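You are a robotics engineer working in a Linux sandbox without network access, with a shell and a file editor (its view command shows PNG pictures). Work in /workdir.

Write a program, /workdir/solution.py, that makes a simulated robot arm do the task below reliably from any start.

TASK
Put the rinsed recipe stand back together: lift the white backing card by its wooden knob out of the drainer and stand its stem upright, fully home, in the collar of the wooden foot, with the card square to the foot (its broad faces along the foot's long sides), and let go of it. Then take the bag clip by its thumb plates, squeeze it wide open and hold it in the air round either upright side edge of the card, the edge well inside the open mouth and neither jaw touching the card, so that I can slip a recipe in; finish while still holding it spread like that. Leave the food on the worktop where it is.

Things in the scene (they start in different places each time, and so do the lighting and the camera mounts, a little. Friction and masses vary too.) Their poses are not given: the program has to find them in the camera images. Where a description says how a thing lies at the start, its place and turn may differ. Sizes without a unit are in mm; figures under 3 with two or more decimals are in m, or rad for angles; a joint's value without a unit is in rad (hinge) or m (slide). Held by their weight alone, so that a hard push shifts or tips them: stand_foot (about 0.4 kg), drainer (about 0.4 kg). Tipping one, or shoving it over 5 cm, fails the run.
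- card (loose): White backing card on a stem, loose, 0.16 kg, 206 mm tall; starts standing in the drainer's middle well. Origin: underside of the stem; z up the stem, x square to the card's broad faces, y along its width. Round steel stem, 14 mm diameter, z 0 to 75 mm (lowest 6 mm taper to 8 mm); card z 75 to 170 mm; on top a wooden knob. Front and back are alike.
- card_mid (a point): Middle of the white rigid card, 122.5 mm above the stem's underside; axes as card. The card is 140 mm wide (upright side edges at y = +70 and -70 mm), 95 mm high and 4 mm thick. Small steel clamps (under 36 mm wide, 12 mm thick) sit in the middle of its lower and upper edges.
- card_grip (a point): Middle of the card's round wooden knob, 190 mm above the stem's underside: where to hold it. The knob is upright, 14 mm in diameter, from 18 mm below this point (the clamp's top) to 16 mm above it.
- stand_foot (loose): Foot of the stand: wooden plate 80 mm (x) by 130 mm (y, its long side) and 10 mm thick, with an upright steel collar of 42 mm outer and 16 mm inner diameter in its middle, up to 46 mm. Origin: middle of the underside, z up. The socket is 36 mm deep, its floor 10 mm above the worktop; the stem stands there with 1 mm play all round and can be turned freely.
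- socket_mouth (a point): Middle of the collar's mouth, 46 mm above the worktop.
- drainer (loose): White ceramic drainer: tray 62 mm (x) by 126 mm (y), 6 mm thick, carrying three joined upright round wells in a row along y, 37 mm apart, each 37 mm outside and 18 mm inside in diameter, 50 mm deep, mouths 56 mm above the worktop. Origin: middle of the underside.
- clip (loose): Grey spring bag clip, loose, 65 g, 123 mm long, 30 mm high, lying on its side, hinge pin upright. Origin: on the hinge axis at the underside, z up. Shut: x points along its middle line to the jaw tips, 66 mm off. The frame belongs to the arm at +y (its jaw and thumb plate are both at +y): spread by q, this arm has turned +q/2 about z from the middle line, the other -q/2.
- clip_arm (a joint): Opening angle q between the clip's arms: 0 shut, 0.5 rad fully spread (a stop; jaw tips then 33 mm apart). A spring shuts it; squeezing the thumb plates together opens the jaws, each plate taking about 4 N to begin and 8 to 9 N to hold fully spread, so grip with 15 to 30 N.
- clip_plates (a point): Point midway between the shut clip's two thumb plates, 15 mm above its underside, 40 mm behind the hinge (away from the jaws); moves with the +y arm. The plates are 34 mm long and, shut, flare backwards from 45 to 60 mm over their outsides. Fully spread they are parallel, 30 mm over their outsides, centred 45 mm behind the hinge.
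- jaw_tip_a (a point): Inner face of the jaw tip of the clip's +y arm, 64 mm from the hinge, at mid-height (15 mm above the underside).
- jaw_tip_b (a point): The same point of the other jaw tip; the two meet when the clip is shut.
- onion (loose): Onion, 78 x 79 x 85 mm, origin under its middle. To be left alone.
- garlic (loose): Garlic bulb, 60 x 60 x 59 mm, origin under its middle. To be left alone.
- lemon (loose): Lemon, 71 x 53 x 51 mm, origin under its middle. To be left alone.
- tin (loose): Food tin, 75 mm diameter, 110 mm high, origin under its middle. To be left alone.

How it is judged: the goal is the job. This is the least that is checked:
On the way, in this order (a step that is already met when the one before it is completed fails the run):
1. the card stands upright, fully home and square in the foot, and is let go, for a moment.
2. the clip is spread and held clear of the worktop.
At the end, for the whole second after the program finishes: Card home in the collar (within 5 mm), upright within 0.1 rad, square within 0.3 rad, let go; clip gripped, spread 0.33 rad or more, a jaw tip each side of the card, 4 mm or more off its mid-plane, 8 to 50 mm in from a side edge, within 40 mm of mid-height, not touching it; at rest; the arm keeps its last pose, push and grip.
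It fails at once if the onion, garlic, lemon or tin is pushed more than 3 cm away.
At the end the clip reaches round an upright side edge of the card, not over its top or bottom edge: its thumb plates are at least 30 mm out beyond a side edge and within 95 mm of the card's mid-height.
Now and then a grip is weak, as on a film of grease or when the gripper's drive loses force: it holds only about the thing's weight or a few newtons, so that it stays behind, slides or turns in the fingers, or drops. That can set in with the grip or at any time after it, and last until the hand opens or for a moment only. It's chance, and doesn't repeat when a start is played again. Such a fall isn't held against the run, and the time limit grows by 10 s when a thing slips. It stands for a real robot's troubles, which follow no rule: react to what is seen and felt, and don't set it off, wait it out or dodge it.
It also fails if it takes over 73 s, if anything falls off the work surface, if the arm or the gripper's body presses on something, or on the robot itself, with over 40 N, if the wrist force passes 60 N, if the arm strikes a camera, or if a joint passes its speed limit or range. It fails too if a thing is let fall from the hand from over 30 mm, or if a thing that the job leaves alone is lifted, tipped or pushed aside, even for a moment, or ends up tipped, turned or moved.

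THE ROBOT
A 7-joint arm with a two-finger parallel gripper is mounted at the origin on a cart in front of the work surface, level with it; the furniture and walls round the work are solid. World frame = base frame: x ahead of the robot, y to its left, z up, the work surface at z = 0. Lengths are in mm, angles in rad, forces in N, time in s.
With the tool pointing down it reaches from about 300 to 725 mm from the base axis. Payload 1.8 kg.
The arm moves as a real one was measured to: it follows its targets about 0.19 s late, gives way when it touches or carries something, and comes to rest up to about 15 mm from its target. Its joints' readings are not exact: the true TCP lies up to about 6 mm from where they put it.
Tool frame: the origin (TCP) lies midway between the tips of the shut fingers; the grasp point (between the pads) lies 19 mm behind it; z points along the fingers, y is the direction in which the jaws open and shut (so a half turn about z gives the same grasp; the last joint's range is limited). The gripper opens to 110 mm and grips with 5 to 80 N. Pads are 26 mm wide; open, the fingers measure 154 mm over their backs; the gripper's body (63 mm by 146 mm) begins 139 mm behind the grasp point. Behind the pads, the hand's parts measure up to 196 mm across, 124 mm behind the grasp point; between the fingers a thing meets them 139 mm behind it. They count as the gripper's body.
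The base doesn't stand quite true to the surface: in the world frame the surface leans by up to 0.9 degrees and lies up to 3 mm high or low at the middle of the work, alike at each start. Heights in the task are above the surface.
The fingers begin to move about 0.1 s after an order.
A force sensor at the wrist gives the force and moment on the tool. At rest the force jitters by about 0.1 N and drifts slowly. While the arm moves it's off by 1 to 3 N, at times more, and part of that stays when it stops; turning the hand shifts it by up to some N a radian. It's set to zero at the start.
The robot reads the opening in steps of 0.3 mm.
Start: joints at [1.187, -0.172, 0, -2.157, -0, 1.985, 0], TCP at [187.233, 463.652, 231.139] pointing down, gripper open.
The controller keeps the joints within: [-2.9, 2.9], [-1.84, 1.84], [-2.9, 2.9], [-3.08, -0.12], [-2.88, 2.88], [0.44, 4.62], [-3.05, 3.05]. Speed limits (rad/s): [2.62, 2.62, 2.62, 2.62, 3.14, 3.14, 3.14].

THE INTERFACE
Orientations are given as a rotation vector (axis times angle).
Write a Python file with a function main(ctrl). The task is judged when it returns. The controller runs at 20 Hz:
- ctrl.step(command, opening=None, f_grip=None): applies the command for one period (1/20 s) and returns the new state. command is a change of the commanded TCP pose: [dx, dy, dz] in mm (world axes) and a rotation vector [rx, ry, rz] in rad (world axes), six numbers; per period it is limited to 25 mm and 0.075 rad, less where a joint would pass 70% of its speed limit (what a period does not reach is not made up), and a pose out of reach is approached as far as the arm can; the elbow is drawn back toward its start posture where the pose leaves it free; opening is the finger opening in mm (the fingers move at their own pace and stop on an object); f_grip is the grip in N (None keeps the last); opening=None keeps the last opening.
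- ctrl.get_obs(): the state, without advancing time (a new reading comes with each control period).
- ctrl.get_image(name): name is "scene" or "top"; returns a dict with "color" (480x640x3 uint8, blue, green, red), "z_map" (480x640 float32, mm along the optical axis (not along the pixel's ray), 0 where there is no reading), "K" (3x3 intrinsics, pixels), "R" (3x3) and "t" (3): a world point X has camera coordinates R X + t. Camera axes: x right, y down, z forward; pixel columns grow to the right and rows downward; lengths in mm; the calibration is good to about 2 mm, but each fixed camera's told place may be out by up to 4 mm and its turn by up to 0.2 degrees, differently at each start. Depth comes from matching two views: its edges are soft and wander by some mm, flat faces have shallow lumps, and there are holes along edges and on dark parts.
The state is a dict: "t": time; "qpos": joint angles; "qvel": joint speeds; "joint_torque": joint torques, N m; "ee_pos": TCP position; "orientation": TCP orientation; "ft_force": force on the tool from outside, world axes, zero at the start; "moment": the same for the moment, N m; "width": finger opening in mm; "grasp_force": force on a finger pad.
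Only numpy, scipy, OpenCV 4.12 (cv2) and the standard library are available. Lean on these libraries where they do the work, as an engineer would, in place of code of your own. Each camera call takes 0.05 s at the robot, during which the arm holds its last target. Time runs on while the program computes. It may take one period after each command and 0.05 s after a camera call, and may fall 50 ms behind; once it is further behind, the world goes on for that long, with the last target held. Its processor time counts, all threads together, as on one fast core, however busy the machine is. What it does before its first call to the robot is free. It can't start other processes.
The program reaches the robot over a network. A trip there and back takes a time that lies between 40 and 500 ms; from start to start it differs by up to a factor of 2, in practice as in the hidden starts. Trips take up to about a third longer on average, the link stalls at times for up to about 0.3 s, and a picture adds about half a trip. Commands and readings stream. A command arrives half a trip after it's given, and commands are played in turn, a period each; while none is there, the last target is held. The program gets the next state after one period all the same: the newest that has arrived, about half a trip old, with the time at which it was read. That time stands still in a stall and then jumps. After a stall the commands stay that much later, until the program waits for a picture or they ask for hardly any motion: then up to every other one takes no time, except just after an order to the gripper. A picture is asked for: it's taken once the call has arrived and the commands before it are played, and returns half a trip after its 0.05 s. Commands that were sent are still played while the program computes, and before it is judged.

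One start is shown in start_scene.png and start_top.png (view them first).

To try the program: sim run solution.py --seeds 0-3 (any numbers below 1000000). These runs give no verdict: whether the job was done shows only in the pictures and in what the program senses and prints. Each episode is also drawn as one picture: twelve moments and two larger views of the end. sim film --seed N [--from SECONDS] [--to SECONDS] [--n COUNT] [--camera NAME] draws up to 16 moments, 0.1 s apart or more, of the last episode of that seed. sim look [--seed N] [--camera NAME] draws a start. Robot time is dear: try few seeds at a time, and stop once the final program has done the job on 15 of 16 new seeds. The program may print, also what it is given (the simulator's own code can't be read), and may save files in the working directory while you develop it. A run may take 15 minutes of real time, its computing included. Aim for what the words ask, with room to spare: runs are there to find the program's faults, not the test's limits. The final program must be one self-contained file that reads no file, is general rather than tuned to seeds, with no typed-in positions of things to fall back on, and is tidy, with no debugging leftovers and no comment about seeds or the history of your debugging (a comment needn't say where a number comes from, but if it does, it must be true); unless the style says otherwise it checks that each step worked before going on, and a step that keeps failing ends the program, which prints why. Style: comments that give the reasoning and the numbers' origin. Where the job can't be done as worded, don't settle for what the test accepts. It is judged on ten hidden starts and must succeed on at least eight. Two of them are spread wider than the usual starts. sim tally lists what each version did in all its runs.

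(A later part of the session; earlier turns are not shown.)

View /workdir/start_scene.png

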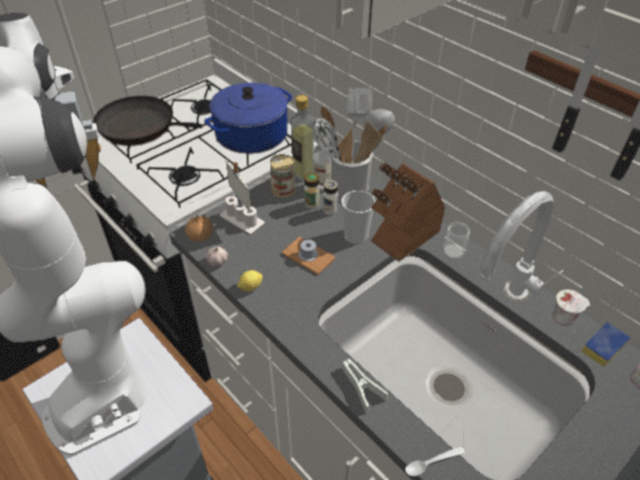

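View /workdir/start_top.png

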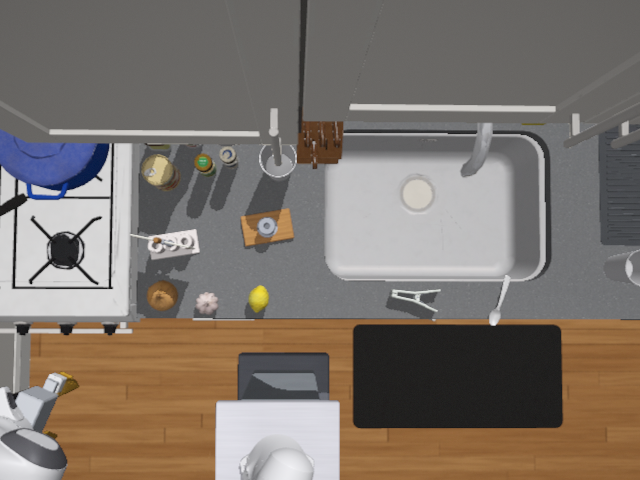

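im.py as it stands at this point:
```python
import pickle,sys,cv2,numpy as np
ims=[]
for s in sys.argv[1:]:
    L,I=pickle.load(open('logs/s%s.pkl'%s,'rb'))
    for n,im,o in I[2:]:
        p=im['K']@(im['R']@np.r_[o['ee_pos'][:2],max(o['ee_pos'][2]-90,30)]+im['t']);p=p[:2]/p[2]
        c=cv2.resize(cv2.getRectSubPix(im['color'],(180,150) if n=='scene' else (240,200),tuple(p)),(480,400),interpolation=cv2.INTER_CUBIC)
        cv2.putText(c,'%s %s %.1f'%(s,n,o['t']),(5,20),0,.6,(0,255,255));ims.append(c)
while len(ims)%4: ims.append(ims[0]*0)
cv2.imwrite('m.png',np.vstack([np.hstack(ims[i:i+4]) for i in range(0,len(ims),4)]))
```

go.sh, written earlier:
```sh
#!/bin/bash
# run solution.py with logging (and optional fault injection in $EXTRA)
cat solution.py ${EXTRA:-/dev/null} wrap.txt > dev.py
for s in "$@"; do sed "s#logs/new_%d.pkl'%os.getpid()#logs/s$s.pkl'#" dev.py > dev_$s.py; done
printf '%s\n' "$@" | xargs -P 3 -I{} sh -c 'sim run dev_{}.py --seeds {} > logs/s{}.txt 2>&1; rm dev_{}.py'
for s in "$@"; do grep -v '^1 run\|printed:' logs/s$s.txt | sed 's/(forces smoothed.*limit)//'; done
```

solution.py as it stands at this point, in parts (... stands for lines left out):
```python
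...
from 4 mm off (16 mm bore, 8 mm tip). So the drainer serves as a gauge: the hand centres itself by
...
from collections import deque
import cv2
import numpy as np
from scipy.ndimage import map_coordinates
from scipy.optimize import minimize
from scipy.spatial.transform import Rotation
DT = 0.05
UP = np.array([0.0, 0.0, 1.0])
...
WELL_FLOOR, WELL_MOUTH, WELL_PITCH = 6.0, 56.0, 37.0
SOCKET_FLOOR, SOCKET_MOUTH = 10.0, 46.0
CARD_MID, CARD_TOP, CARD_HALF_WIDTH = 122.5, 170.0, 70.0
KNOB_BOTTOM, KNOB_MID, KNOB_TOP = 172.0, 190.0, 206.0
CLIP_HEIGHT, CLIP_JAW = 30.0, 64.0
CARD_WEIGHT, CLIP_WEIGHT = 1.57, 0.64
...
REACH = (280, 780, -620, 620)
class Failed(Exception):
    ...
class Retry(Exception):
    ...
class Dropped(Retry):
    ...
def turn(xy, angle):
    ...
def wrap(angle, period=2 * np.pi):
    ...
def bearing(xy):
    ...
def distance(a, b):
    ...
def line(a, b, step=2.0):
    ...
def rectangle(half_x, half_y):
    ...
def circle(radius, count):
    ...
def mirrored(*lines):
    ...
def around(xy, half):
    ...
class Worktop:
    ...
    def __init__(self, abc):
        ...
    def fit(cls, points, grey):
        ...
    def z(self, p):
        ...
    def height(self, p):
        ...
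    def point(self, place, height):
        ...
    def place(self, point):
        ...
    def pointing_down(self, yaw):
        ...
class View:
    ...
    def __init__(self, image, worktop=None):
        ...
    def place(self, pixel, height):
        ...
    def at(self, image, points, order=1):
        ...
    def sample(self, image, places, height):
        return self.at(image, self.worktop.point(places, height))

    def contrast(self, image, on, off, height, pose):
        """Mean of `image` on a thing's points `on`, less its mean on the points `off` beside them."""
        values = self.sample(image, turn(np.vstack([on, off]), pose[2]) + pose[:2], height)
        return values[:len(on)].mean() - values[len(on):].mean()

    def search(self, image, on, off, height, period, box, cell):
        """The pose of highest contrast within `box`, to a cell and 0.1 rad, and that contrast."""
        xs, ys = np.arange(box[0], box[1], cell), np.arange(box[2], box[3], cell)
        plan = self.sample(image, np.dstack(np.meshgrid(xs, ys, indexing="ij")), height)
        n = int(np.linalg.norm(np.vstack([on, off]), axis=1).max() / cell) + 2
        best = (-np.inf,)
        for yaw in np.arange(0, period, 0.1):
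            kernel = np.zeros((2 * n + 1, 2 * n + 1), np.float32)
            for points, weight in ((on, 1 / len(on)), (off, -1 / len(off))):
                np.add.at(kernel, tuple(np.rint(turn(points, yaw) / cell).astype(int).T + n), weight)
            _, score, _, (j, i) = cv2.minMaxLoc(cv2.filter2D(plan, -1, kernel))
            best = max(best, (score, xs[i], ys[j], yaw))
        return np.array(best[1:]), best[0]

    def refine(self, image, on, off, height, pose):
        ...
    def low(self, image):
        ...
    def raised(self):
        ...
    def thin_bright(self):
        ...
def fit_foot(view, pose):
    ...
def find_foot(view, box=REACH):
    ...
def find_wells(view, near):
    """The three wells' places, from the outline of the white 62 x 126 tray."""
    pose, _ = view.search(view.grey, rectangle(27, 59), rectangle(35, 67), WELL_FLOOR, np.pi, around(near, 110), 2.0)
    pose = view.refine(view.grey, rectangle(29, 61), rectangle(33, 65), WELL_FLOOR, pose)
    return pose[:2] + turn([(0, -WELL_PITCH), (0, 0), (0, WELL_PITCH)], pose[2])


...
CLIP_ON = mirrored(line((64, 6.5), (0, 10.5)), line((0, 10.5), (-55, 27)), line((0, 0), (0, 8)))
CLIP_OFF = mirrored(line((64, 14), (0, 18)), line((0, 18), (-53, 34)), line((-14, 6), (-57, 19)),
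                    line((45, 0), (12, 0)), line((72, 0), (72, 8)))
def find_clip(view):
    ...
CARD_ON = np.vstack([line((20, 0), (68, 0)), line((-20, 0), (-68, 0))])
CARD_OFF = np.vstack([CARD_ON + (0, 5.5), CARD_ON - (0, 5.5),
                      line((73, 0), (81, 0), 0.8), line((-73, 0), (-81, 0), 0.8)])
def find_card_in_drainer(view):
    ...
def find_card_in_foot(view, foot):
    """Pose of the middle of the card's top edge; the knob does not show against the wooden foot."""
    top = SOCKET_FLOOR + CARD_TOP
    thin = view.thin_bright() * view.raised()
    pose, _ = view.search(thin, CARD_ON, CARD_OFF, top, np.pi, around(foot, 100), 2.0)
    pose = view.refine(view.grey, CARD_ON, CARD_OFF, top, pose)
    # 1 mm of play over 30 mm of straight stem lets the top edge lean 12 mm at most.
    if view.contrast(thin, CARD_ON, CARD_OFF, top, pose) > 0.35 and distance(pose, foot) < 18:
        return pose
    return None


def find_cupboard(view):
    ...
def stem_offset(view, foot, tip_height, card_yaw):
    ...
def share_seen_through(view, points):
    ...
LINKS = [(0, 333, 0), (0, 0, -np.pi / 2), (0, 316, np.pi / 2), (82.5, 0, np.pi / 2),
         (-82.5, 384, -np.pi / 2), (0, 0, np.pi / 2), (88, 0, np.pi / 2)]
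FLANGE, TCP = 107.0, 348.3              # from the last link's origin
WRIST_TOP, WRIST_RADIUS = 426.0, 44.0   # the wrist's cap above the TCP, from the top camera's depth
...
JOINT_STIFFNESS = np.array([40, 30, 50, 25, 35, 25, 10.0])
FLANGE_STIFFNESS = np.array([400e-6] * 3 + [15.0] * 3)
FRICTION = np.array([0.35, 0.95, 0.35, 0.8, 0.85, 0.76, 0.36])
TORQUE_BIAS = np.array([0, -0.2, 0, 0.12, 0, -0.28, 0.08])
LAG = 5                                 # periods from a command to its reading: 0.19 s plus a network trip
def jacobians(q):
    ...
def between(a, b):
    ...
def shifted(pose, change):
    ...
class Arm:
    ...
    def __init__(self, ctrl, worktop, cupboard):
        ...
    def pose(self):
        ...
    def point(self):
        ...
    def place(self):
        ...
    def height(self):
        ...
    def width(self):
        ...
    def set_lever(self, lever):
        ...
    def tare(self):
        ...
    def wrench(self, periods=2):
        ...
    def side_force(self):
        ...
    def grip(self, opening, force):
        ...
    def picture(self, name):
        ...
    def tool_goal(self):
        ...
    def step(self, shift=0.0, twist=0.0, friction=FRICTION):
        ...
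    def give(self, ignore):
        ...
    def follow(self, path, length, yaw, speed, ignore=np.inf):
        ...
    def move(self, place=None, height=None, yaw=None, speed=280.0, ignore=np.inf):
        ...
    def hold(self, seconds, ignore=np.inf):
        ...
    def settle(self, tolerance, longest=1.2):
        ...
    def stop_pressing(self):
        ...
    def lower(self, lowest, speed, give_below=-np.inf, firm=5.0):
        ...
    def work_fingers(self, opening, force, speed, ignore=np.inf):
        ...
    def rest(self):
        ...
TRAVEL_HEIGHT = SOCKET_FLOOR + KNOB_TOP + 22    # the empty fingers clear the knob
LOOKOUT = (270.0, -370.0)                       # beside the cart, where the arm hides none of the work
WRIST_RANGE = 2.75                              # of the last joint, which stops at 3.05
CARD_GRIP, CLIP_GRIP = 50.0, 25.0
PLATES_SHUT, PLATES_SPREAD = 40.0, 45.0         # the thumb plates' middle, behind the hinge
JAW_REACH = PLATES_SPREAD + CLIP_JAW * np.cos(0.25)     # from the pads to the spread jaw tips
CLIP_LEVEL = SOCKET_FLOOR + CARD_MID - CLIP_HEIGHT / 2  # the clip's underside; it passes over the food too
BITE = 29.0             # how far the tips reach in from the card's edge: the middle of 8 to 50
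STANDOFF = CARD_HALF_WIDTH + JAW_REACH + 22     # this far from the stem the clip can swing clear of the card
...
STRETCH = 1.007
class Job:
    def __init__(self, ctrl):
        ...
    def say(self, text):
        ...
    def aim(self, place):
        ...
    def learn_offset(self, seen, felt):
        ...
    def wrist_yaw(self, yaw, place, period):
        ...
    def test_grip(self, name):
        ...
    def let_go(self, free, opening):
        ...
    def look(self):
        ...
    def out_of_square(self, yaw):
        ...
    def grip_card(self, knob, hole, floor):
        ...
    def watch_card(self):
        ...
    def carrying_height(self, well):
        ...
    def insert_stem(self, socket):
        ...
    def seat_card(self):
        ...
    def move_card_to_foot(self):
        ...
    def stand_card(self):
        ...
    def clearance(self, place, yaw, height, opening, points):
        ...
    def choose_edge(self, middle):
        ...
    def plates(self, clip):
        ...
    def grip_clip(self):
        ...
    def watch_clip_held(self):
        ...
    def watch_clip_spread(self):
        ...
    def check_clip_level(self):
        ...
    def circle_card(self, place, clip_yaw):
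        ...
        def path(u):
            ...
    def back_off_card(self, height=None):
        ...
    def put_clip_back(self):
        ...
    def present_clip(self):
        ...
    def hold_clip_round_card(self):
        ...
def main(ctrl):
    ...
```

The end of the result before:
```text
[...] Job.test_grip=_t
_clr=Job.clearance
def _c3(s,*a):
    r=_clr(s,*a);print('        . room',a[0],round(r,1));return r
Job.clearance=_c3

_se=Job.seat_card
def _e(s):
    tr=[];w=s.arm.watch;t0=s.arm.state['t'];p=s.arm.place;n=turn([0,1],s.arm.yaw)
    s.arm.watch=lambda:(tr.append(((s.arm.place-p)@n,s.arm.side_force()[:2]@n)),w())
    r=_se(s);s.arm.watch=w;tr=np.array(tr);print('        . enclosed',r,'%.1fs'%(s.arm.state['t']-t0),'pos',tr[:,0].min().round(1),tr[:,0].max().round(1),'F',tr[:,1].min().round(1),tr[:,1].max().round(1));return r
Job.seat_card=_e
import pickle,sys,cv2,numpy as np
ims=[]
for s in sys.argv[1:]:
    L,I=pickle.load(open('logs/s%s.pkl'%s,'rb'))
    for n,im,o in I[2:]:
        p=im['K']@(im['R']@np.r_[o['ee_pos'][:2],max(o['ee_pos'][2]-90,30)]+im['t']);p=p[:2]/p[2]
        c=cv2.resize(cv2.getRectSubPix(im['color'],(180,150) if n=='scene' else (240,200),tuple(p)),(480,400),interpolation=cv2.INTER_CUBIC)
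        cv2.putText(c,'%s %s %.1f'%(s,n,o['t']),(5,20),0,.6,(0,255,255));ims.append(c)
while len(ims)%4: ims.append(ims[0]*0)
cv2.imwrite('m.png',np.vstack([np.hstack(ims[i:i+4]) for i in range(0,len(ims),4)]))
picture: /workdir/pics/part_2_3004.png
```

```bash
cd /workdir && EXTRA=dbg.txt ./go.sh 3004 && python3 im.py 3004; cat wrap.txt
```

View /workdir/m.png

```text
seed 3004: ran (36.93 s, 0.72 s of it while the program computed)
  peaks : {'wrist_N': 9.27, 'joint_speed': 0.38}
            . carrying_height 78.0
            . learn_offset [ 0.79 -1.36]
            . test card slid 0.3 F 7.9
      9.7 s  card lifted
            . expect [591.91 281.9 ]
            . lower (None, 62.7, array([590.74, 280.92]))
            . lower (9.7, 9.6, array([593.43, 282.75]))
            . learn_offset [-0.8  -1.45]
            . enclosed True 3.2s pos -0.9 4.2 F -1.0 1.4
     19.1 s  stem in the socket at try 1, its tip 9.9 mm up
     22.6 s  card stands in the foot, 0.01 rad off square, leaning 0.05 rad
            . room [601.8  140.61] inf
            . room [605.09  89.72] 64.7
            . room [582.65 436.01] 83.9
            . room [579.36 486.91] 67.6
            . choose_edge 1.64
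            . room [ 448.99 -196.77] inf
            . lower (3.9, 4.0, array([ 448.82, -197.  ]))
            . test clip slid 0.3 F 8.6
     30.5 s  clip spread, fingers 28.0 mm apart
            . gone 0.19
     35.5 s  clip held round the card's edge, fingers 28.0 mm apart, hand 0.8 mm off its aim
seed 3004 drawn, picture: /workdir/pics/film_138_3004.png

_main=main
def main(ctrl):
    import pickle,traceback,os
    class P:
        L=[];I=[]
        def step(s,c,**k):
            o=ctrl.step(c,**k);s.L.append((np.array(c),k,o));return o
        def get_obs(s): return ctrl.get_obs()
        def get_image(s,n):
            im=ctrl.get_image(n);s.I.append((n,im,ctrl.get_obs()));return im
    p=P()
    try: _main(p)
    except Exception: traceback.print_exc(file=__import__('sys').stdout)
    finally: pickle.dump((p.L,p.I),open('/workdir/logs/new_%d.pkl'%os.getpid(),'wb'))
```

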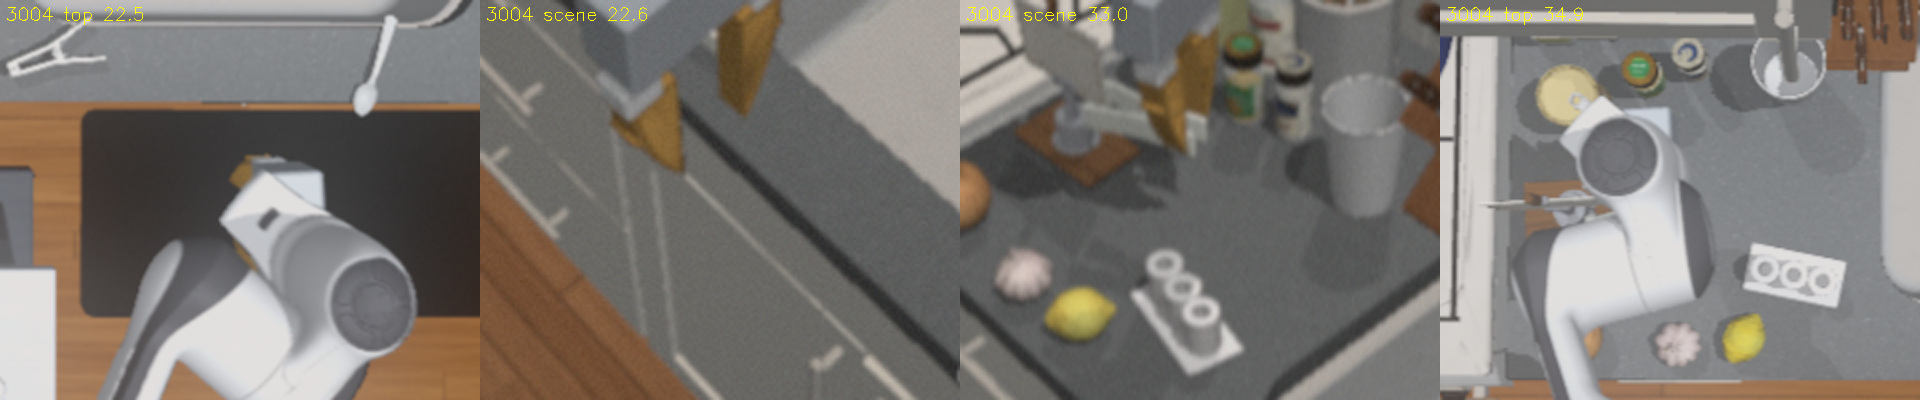

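```bash
cd /workdir && cat > t2.py <<'E'
import pickle,sys,cv2,numpy as np
from solution import *
np.set_printoptions(suppress=True,precision=2)
L,I=pickle.load(open('logs/s3004.pkl','rb'))
t0=View(I[0][1]);foot=find_foot(t0)
im=I[2][1];v=View(im,t0.worktop);foot=find_foot(v,around(foot,130));print(foot)
top=180
thin=v.thin_bright()*v.raised()
pose,sc=v.search(thin,CARD_ON,CARD_OFF,top,np.pi,around(foot,100),2.0);print(pose,sc)
for dy in (-.15,-.1,-.05,0,.05,.1,.15):
  for d in (-4,0,4):
    p=v.refine(v.grey,CARD_ON,CARD_OFF,top,pose+[d,0,dy]);print(dy,d,p,round(v.contrast(v.grey,CARD_ON,CARD_OFF,top,p),1),round(v.contrast(thin,CARD_ON,CARD_OFF,top,p),2))
p=im['K']@(im['R']@np.r_[foot[:2],140]+im['t']);p=tuple(p[:2]/p[2])
f=lambda a:cv2.resize(cv2.getRectSubPix(a,(100,80),p),(600,480),interpolation=cv2.INTER_NEAREST)
g=lambda a:cv2.cvtColor(f((a*255).astype(np.uint8)),cv2.COLOR_GRAY2BGR)
cv2.imwrite('m.png',np.hstack([f(im['color']),g(v.thin_bright()),g(thin)]))
E
python3 t2.py
```

View /workdir/m.png

View /workdir/pics/part_2_3004.png

```text
[587.53 282.33   0.06]
[589.53 288.33   1.6 ] 0.5157188177108765
-0.15 -4 [583.01 290.64   1.49] 29.3 0.56
-0.15 0 [596.01 294.66   1.25] 2.8 0.11
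-0.15 4 [594.86 285.96   1.52] 18.3 0.31
-0.1 -4 [583.09 292.6    1.49] 29.7 0.56
-0.1 0 [592.8  295.1    1.54] 19.2 0.23
-0.1 4 [594.86 285.97   1.52] 18.3 0.31
-0.05 -4 [583.09 292.52   1.49] 29.7 0.56
-0.05 0 [589.43 289.87   1.64] 53.0 0.76
-0.05 4 [594.84 285.96   1.52] 18.3 0.31
0 -4 [589.44 289.85   1.64] 53.0 0.76
0 0 [589.44 289.85   1.64] 53.0 0.76
0 4 [592.82 295.08   1.54] 19.2 0.23
0.05 -4 [589.43 289.89   1.64] 53.0 0.76
0.05 0 [589.44 289.9    1.64] 53.0 0.76
0.05 4 [589.43 289.85   1.64] 53.0 0.76
0.1 -4 [589.44 289.83   1.64] 53.0 0.76
0.1 0 [589.36 290.74   1.64] 52.8 0.75
0.1 4 [589.43 289.87   1.64] 53.0 0.76
0.15 -4 [589.38 291.39   1.64] 52.7 0.75
0.15 0 [589.42 290.13   1.64] 52.9 0.76
0.15 4 [589.43 289.9    1.64] 53.0 0.76
```

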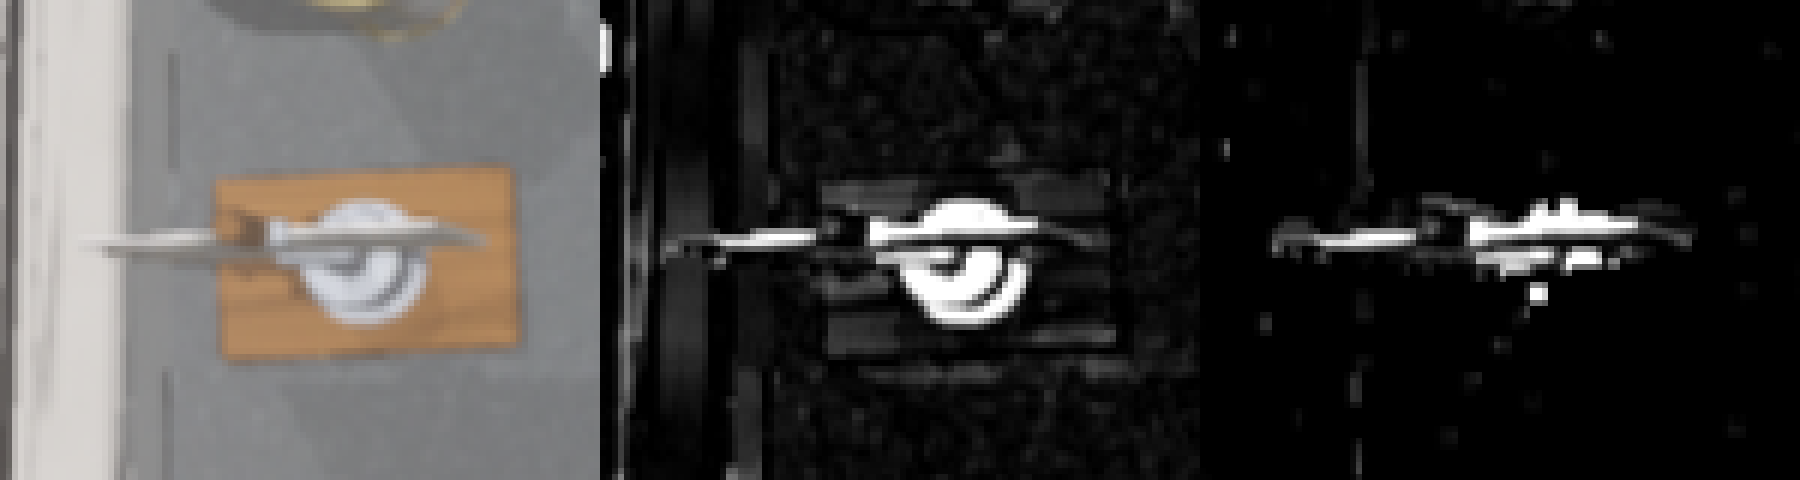

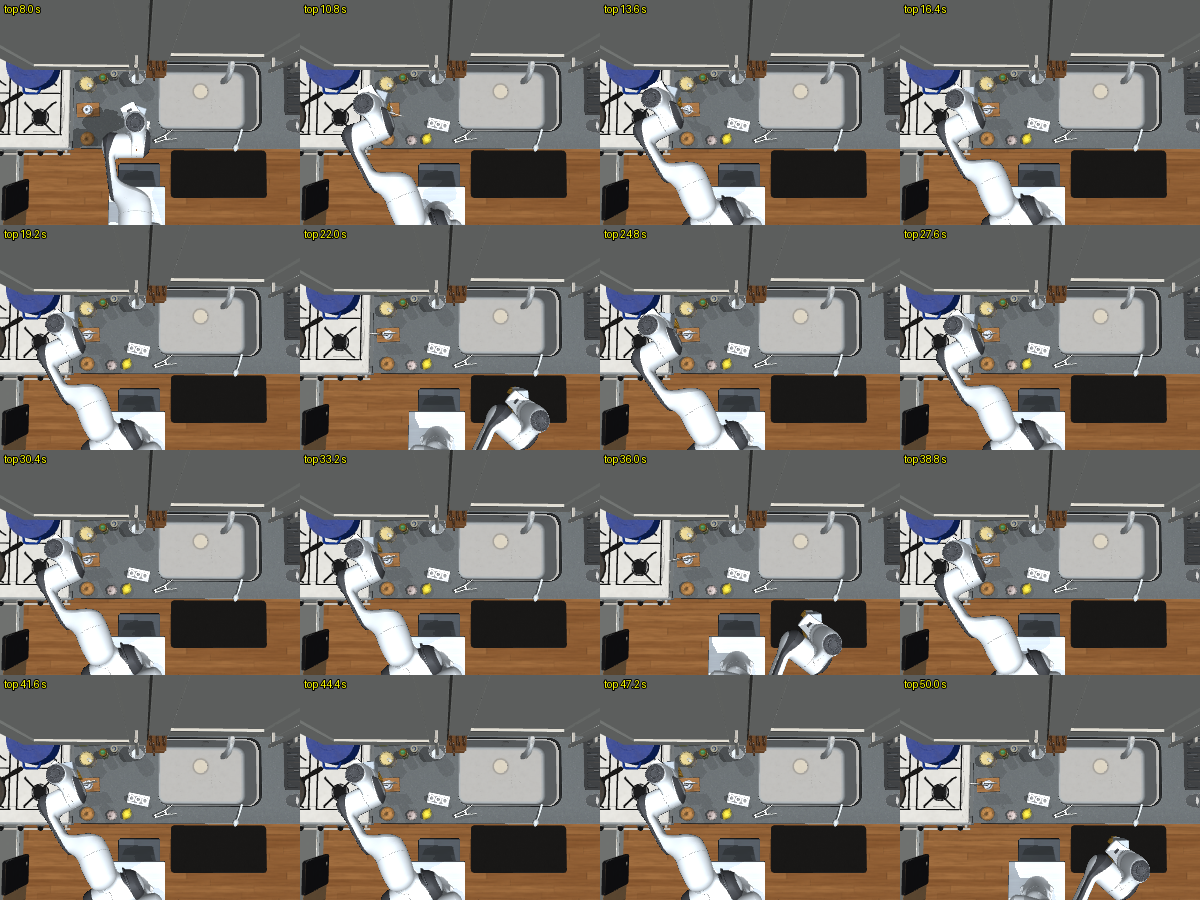

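```bash
cd /workdir && cp solution.py v_prev.py && python3 - <<'E'
s=open('solution.py').read()
s=s.replace('''    def search(self, image, on, off, height, period, box, cell):
        """The pose of highest contrast within `box`, to a cell and 0.1 rad, and that contrast."""''','''    def search(self, image, on, off, height, period, box, cell, step=0.1):
        """The pose of highest contrast within `box`, to a `cell` and a `step` of yaw, and that contrast."""''')
s=s.replace("np.arange(0, period, 0.1)","np.arange(0, period, step)")
s=s.replace('''    pose, _ = view.search(thin, CARD_ON, CARD_OFF, top, np.pi, around(foot, 100), 2.0)
''','''    # The steps move the edge's ends by under half its 4 mm; coarser ones can lose it to the collar's bright rim.
    pose, _ = view.search(thin, CARD_ON, CARD_OFF, top, np.pi, around(foot, 100), 2.0, 0.025)
''')
open('solution.py','w').write(s)
E
cat > t3.py <<'E'
import pickle,sys,glob,time,numpy as np
import solution as N, v_prev as O
np.set_printoptions(suppress=True,precision=2)
rng=np.random.default_rng(0);n=0;bad=[0,0];T=[0,0]
for f in sorted(glob.glob('logs/s*.pkl')):
    try: L,I=pickle.load(open(f,'rb'))
    except Exception: continue
    t0=N.View(I[0][1]);foot0=N.find_foot(t0)
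    for nm,im,o in I[2:]:
        if nm!='top' or np.hypot(*(np.array(o['ee_pos'][:2])-N.LOOKOUT))>150: continue
        vs=[M.View(im,t0.worktop) for M in (O,N)];foot=N.find_foot(vs[1],N.around(foot0,130))
        if foot is None: continue
        res=[]
        for k,M in enumerate((O,N)):
            r=[]
            for j in range(6):
                ft=foot+np.r_[np.random.default_rng(j).uniform(-1,1,2),0];t=time.process_time();c=M.find_card_in_foot(vs[k],ft);T[k]+=time.process_time()-t
                r.append(np.nan if c is None else N.wrap(foot[2]+np.pi/2-c[2],np.pi))
            res.append(np.array(r))
        n+=1
        if not all(np.all(np.abs(r)<0.05) for r in res): print(f,round(o['t'],1),res[0],res[1])
print(n,np.array(T)/n/6)
E
python3 t3.py
```

```text
logs/s0.pkl 38.7 [0.13 0.13 0.13 0.13 0.13 0.13] [0.13 0.13 0.13 0.13 0.13 0.13]
logs/s1.pkl 20.3 [-0.38 -0.38 -0.38 -0.38 -0.38 -0.38] [-0.38 -0.38 -0.38 -0.38 -0.38 -0.38]
logs/s1007.pkl 10.5 [nan nan nan nan nan nan] [nan nan nan nan nan nan]
logs/s11.pkl 37.9 [0.19 0.19 0.19 0.19 0.19 0.19] [0.19 0.19 0.19 0.19 0.19 0.19]
logs/s12.pkl 35.2 [0.14 0.14 0.14 0.14 0.14 0.14] [0.14 0.14 0.14 0.14 0.14 0.14]
logs/s147.pkl 38.6 [0.07 0.07 0.07 0.07 0.07 0.07] [0.07 0.07 0.07 0.07 0.07 0.07]
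logs/s15.pkl 10.9 [nan nan nan nan nan nan] [nan nan nan nan nan nan]
logs/s15.pkl 46.5 [0.2  0.19 0.2  0.2  0.2  0.2 ] [0.2  0.19 0.2  0.2  0.2  0.2 ]
logs/s166.pkl 35.2 [0.14 0.14 0.14 0.14 0.14 0.14] [0.14 0.14 0.14 0.14 0.14 0.14]
logs/s2003.pkl 38.3 [0.18 0.18 0.18 0.18 0.18 0.18] [0.18 0.18 0.18 0.18 0.18 0.18]
logs/s22.pkl 11.2 [nan nan nan nan nan nan] [nan nan nan nan nan nan]
logs/s25.pkl 11.5 [nan nan nan nan nan nan] [nan nan nan nan nan nan]
logs/s26.pkl 11.0 [nan nan nan nan nan nan] [nan nan nan nan nan nan]
logs/s26.pkl 20.8 [nan nan nan nan nan nan] [nan nan nan nan nan nan]
logs/s28.pkl 11.4 [nan nan nan nan nan nan] [nan nan nan nan nan nan]
logs/s28.pkl 32.4 [-0.39 -0.39 -0.39 -0.39 -0.39 -0.39] [-0.39 -0.39 -0.39 -0.39 -0.39 -0.39]
logs/s28.pkl 62.6 [0.2  0.2  0.19 0.19 0.2  0.19] [0.2  0.2  0.19 0.19 0.2  0.19]
logs/s3004.pkl 22.5 [ 0.14  0.14 -0.01 -0.01  0.14  0.14] [-0.01 -0.01 -0.01 -0.01   nan   nan]
logs/s8.pkl 18.1 [0.01 0.01 0.01 0.01 0.01 0.16] [0.01 0.01 0.01 0.01 0.01 0.01]
logs/s8.pkl 35.3 [0.14 0.14 0.14 0.14 0.14 0.14] [0.14 0.14 0.14 0.14 0.14 0.14]
logs/s9.pkl 35.8 [0.07 0.07 0.07 0.07 0.07 0.07] [0.07 0.07 0.07 0.07 0.07 0.07]
51 [0.08 0.25]
```

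```bash
cd /workdir && cat > t2.py <<'E'
import pickle,sys,cv2,numpy as np
from solution import *
np.set_printoptions(suppress=True,precision=2)
L,I=pickle.load(open('logs/s3004.pkl','rb'))
t0=View(I[0][1]);foot=find_foot(t0)
im=I[2][1];v=View(im,t0.worktop);foot=find_foot(v,around(foot,130));print(foot)
top=180
thin=v.thin_bright()*v.raised()
for j in range(8):
  ft=foot+np.r_[np.random.default_rng(j).uniform(-1,1,2),0]
  for nm,img in (('thin',thin),('grey',v.grey)):
    pose,sc=v.search(img,CARD_ON,CARD_OFF,top,np.pi,around(ft,100),2.0,0.025)
    p=v.refine(v.grey,CARD_ON,CARD_OFF,top,pose);print(nm,pose,round(sc,2),p,round(v.contrast(v.grey,CARD_ON,CARD_OFF,top,p),1),round(v.contrast(thin,CARD_ON,CARD_OFF,top,p),2))
E
python3 t2.py
```

```text
[587.53 282.33   0.06]
thin [589.81 287.87   1.65] 0.67 [589.45 289.83   1.64] 53.0 0.76
grey [585.81 379.87   1.58] 53.01 [586.   373.02   1.58] 45.3 0.39
thin [589.56 287.23   1.65] 0.68 [589.43 289.87   1.64] 53.0 0.76
grey [589.56 291.23   1.62] 48.45 [589.43 289.85   1.64] 53.0 0.76
thin [589.06 289.93   1.65] 0.68 [589.42 289.83   1.64] 53.0 0.76
grey [587.06 379.93   1.58] 52.24 [586.   373.29   1.58] 45.3 0.39
thin [588.7  289.81   1.65] 0.68 [589.42 289.89   1.64] 53.0 0.76
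grey [586.7  379.81   1.58] 56.16 [586.   373.06   1.58] 45.3 0.39
thin [586.42 380.36   1.58] 0.68 [586.   373.03   1.58] 45.3 0.39
grey [586.42 380.36   1.58] 58.27 [586.   373.03   1.58] 45.3 0.39
thin [586.14 380.95   1.58] 0.68 [586.   373.13   1.58] 45.3 0.39
grey [586.14 380.95   1.58] 57.39 [586.   373.13   1.58] 45.3 0.39
thin [589.61 288.02   1.65] 0.68 [589.43 289.85   1.64] 53.0 0.76
grey [585.61 380.02   1.58] 49.25 [586.   373.09   1.58] 45.3 0.39
thin [589.78 287.13   1.65] 0.67 [589.43 289.85   1.64] 53.0 0.76
grey [585.78 381.13   1.58] 50.96 [586.   373.1    1.58] 45.3 0.39
```

```bash
cd /workdir && python3 - <<'E'
s=open('solution.py').read()
old=s[s.index("        xs, ys = np.arange(box[0], box[1], cell)"):s.index("        best = (-np.inf,)")]
new='''        n = int(np.linalg.norm(np.vstack([on, off]), axis=1).max() / cell) + 2       # the outline's reach, in cells
        xs, ys = (np.arange(low - n * cell, high + n * cell, cell) for low, high in (box[:2], box[2:]))
        plan = self.sample(image, np.dstack(np.meshgrid(xs, ys, indexing="ij")), height)
'''
s=s.replace(old,new)
s=s.replace('''cv2.minMaxLoc(cv2.filter2D(plan, -1, kernel))
            best = max(best, (score, xs[i], ys[j], yaw))''','''cv2.minMaxLoc(cv2.matchTemplate(plan, kernel, cv2.TM_CCORR))
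            best = max(best, (score, xs[i + n], ys[j + n], yaw))''')
s=s.replace("np.pi, around(near, 110), 2.0)","np.pi, around(near, 70), 2.0)")
s=s.replace("around(foot, 100), 2.0, 0.025)","around(foot, 40), 2.0, 0.025)")
open('solution.py','w').write(s)
E
python3 t3.py; ls data | head; ls data | wc -l; cat perc.py | head -30
```

```text
logs/s0.pkl 38.7 [0.13 0.13 0.13 0.13 0.13 0.13] [0.13 0.13 0.13 0.13 0.13 0.13]
logs/s1.pkl 20.3 [-0.38 -0.38 -0.38 -0.38 -0.38 -0.38] [-0.38 -0.38 -0.38 -0.38 -0.38 -0.38]
logs/s1007.pkl 10.5 [nan nan nan nan nan nan] [nan nan nan nan nan nan]
logs/s11.pkl 37.9 [0.19 0.19 0.19 0.19 0.19 0.19] [0.19 0.19 0.19 0.19 0.19 0.19]
logs/s12.pkl 35.2 [0.14 0.14 0.14 0.14 0.14 0.14] [0.14 0.14 0.14 0.14 0.14 0.14]
logs/s147.pkl 38.6 [0.07 0.07 0.07 0.07 0.07 0.07] [0.07 0.07 0.07 0.07 0.07 0.07]
logs/s15.pkl 10.9 [nan nan nan nan nan nan] [nan nan nan nan nan nan]
logs/s15.pkl 46.5 [0.2  0.19 0.2  0.2  0.2  0.2 ] [0.2  0.19 0.2  0.2  0.2  0.2 ]
logs/s166.pkl 35.2 [0.14 0.14 0.14 0.14 0.14 0.14] [0.14 0.14 0.14 0.14 0.14 0.14]
logs/s2003.pkl 38.3 [0.18 0.18 0.18 0.18 0.18 0.18] [0.18 0.18 0.18 0.18 0.18 0.18]
logs/s22.pkl 11.2 [nan nan nan nan nan nan] [nan nan nan nan nan nan]
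logs/s25.pkl 11.5 [nan nan nan nan nan nan] [nan nan nan nan nan nan]
logs/s26.pkl 11.0 [nan nan nan nan nan nan] [nan nan nan nan nan nan]
logs/s26.pkl 20.8 [nan nan nan nan nan nan] [nan nan nan nan nan nan]
logs/s28.pkl 11.4 [nan nan nan nan nan nan] [nan nan nan nan nan nan]
logs/s28.pkl 32.4 [-0.39 -0.39 -0.39 -0.39 -0.39 -0.39] [-0.39 -0.39 -0.39 -0.39 -0.39 -0.39]
logs/s28.pkl 62.6 [0.2  0.2  0.19 0.19 0.2  0.19] [0.2  0.2  0.19 0.19 0.2  0.19]
logs/s3004.pkl 22.5 [ 0.14  0.14 -0.01 -0.01  0.14  0.14] [-0.01 -0.01 -0.01 -0.01 -0.01 -0.01]
logs/s8.pkl 18.1 [0.01 0.01 0.01 0.01 0.01 0.16] [0.01 0.01 0.01 0.01 0.01 0.01]
logs/s8.pkl 35.3 [0.14 0.14 0.14 0.14 0.14 0.14] [0.14 0.14 0.14 0.14 0.14 0.14]
logs/s9.pkl 35.8 [0.07 0.07 0.07 0.07 0.07 0.07] [0.07 0.07 0.07 0.07 0.07 0.07]
51 [0.08 0.16]
c_4672.pkl
c_4674.pkl
c_4675.pkl
c_4676.pkl
c_4704.pkl
c_4707.pkl
c_4710.pkl
c_4713.pkl
c_4736.pkl
c_4739.pkl
52
import cv2
import numpy as np
from scipy.optimize import minimize
from scipy.spatial.transform import Rotation

def turn(xy, a):
    c, s = np.cos(a), np.sin(a)
    return np.asarray(xy, float) @ np.array([[c, s], [-s, c]])

def wrap(a, period=2*np.pi):
    return (a + period/2) % period - period/2

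class View:
    def __init__(self, im, plane=None):
        self.K, self.R, self.t = im["K"], im["R"], im["t"]
        self.eye = -self.R.T @ self.t
        b, g, r = cv2.split(im["color"].astype(np.float32))
        self.grey = (b+g+r)/3
        self.wood = (r-b)/(b+g+r+30)
        self.warm = r-b
        self.yellow = (g-b)/(np.maximum(r-b,1))
        z = im["z_map"]
        v, u = np.mgrid[:z.shape[0], :z.shape[1]].astype(np.float32)
        K=self.K
        cam = np.dstack([(u-K[0,2])/K[0,0]*z, (v-K[1,2])/K[1,1]*z, z]).astype(np.float32)
        self.cloud = cam @ self.R.astype(np.float32) + self.eye.astype(np.float32)
        self.valid = z > 0
        self.plane = self.fit_plane() if plane is None else plane
        self.height = np.where(self.valid, self.cloud[...,2]-self.floor(self.cloud), np.nan)
    def fit_plane(self):
```

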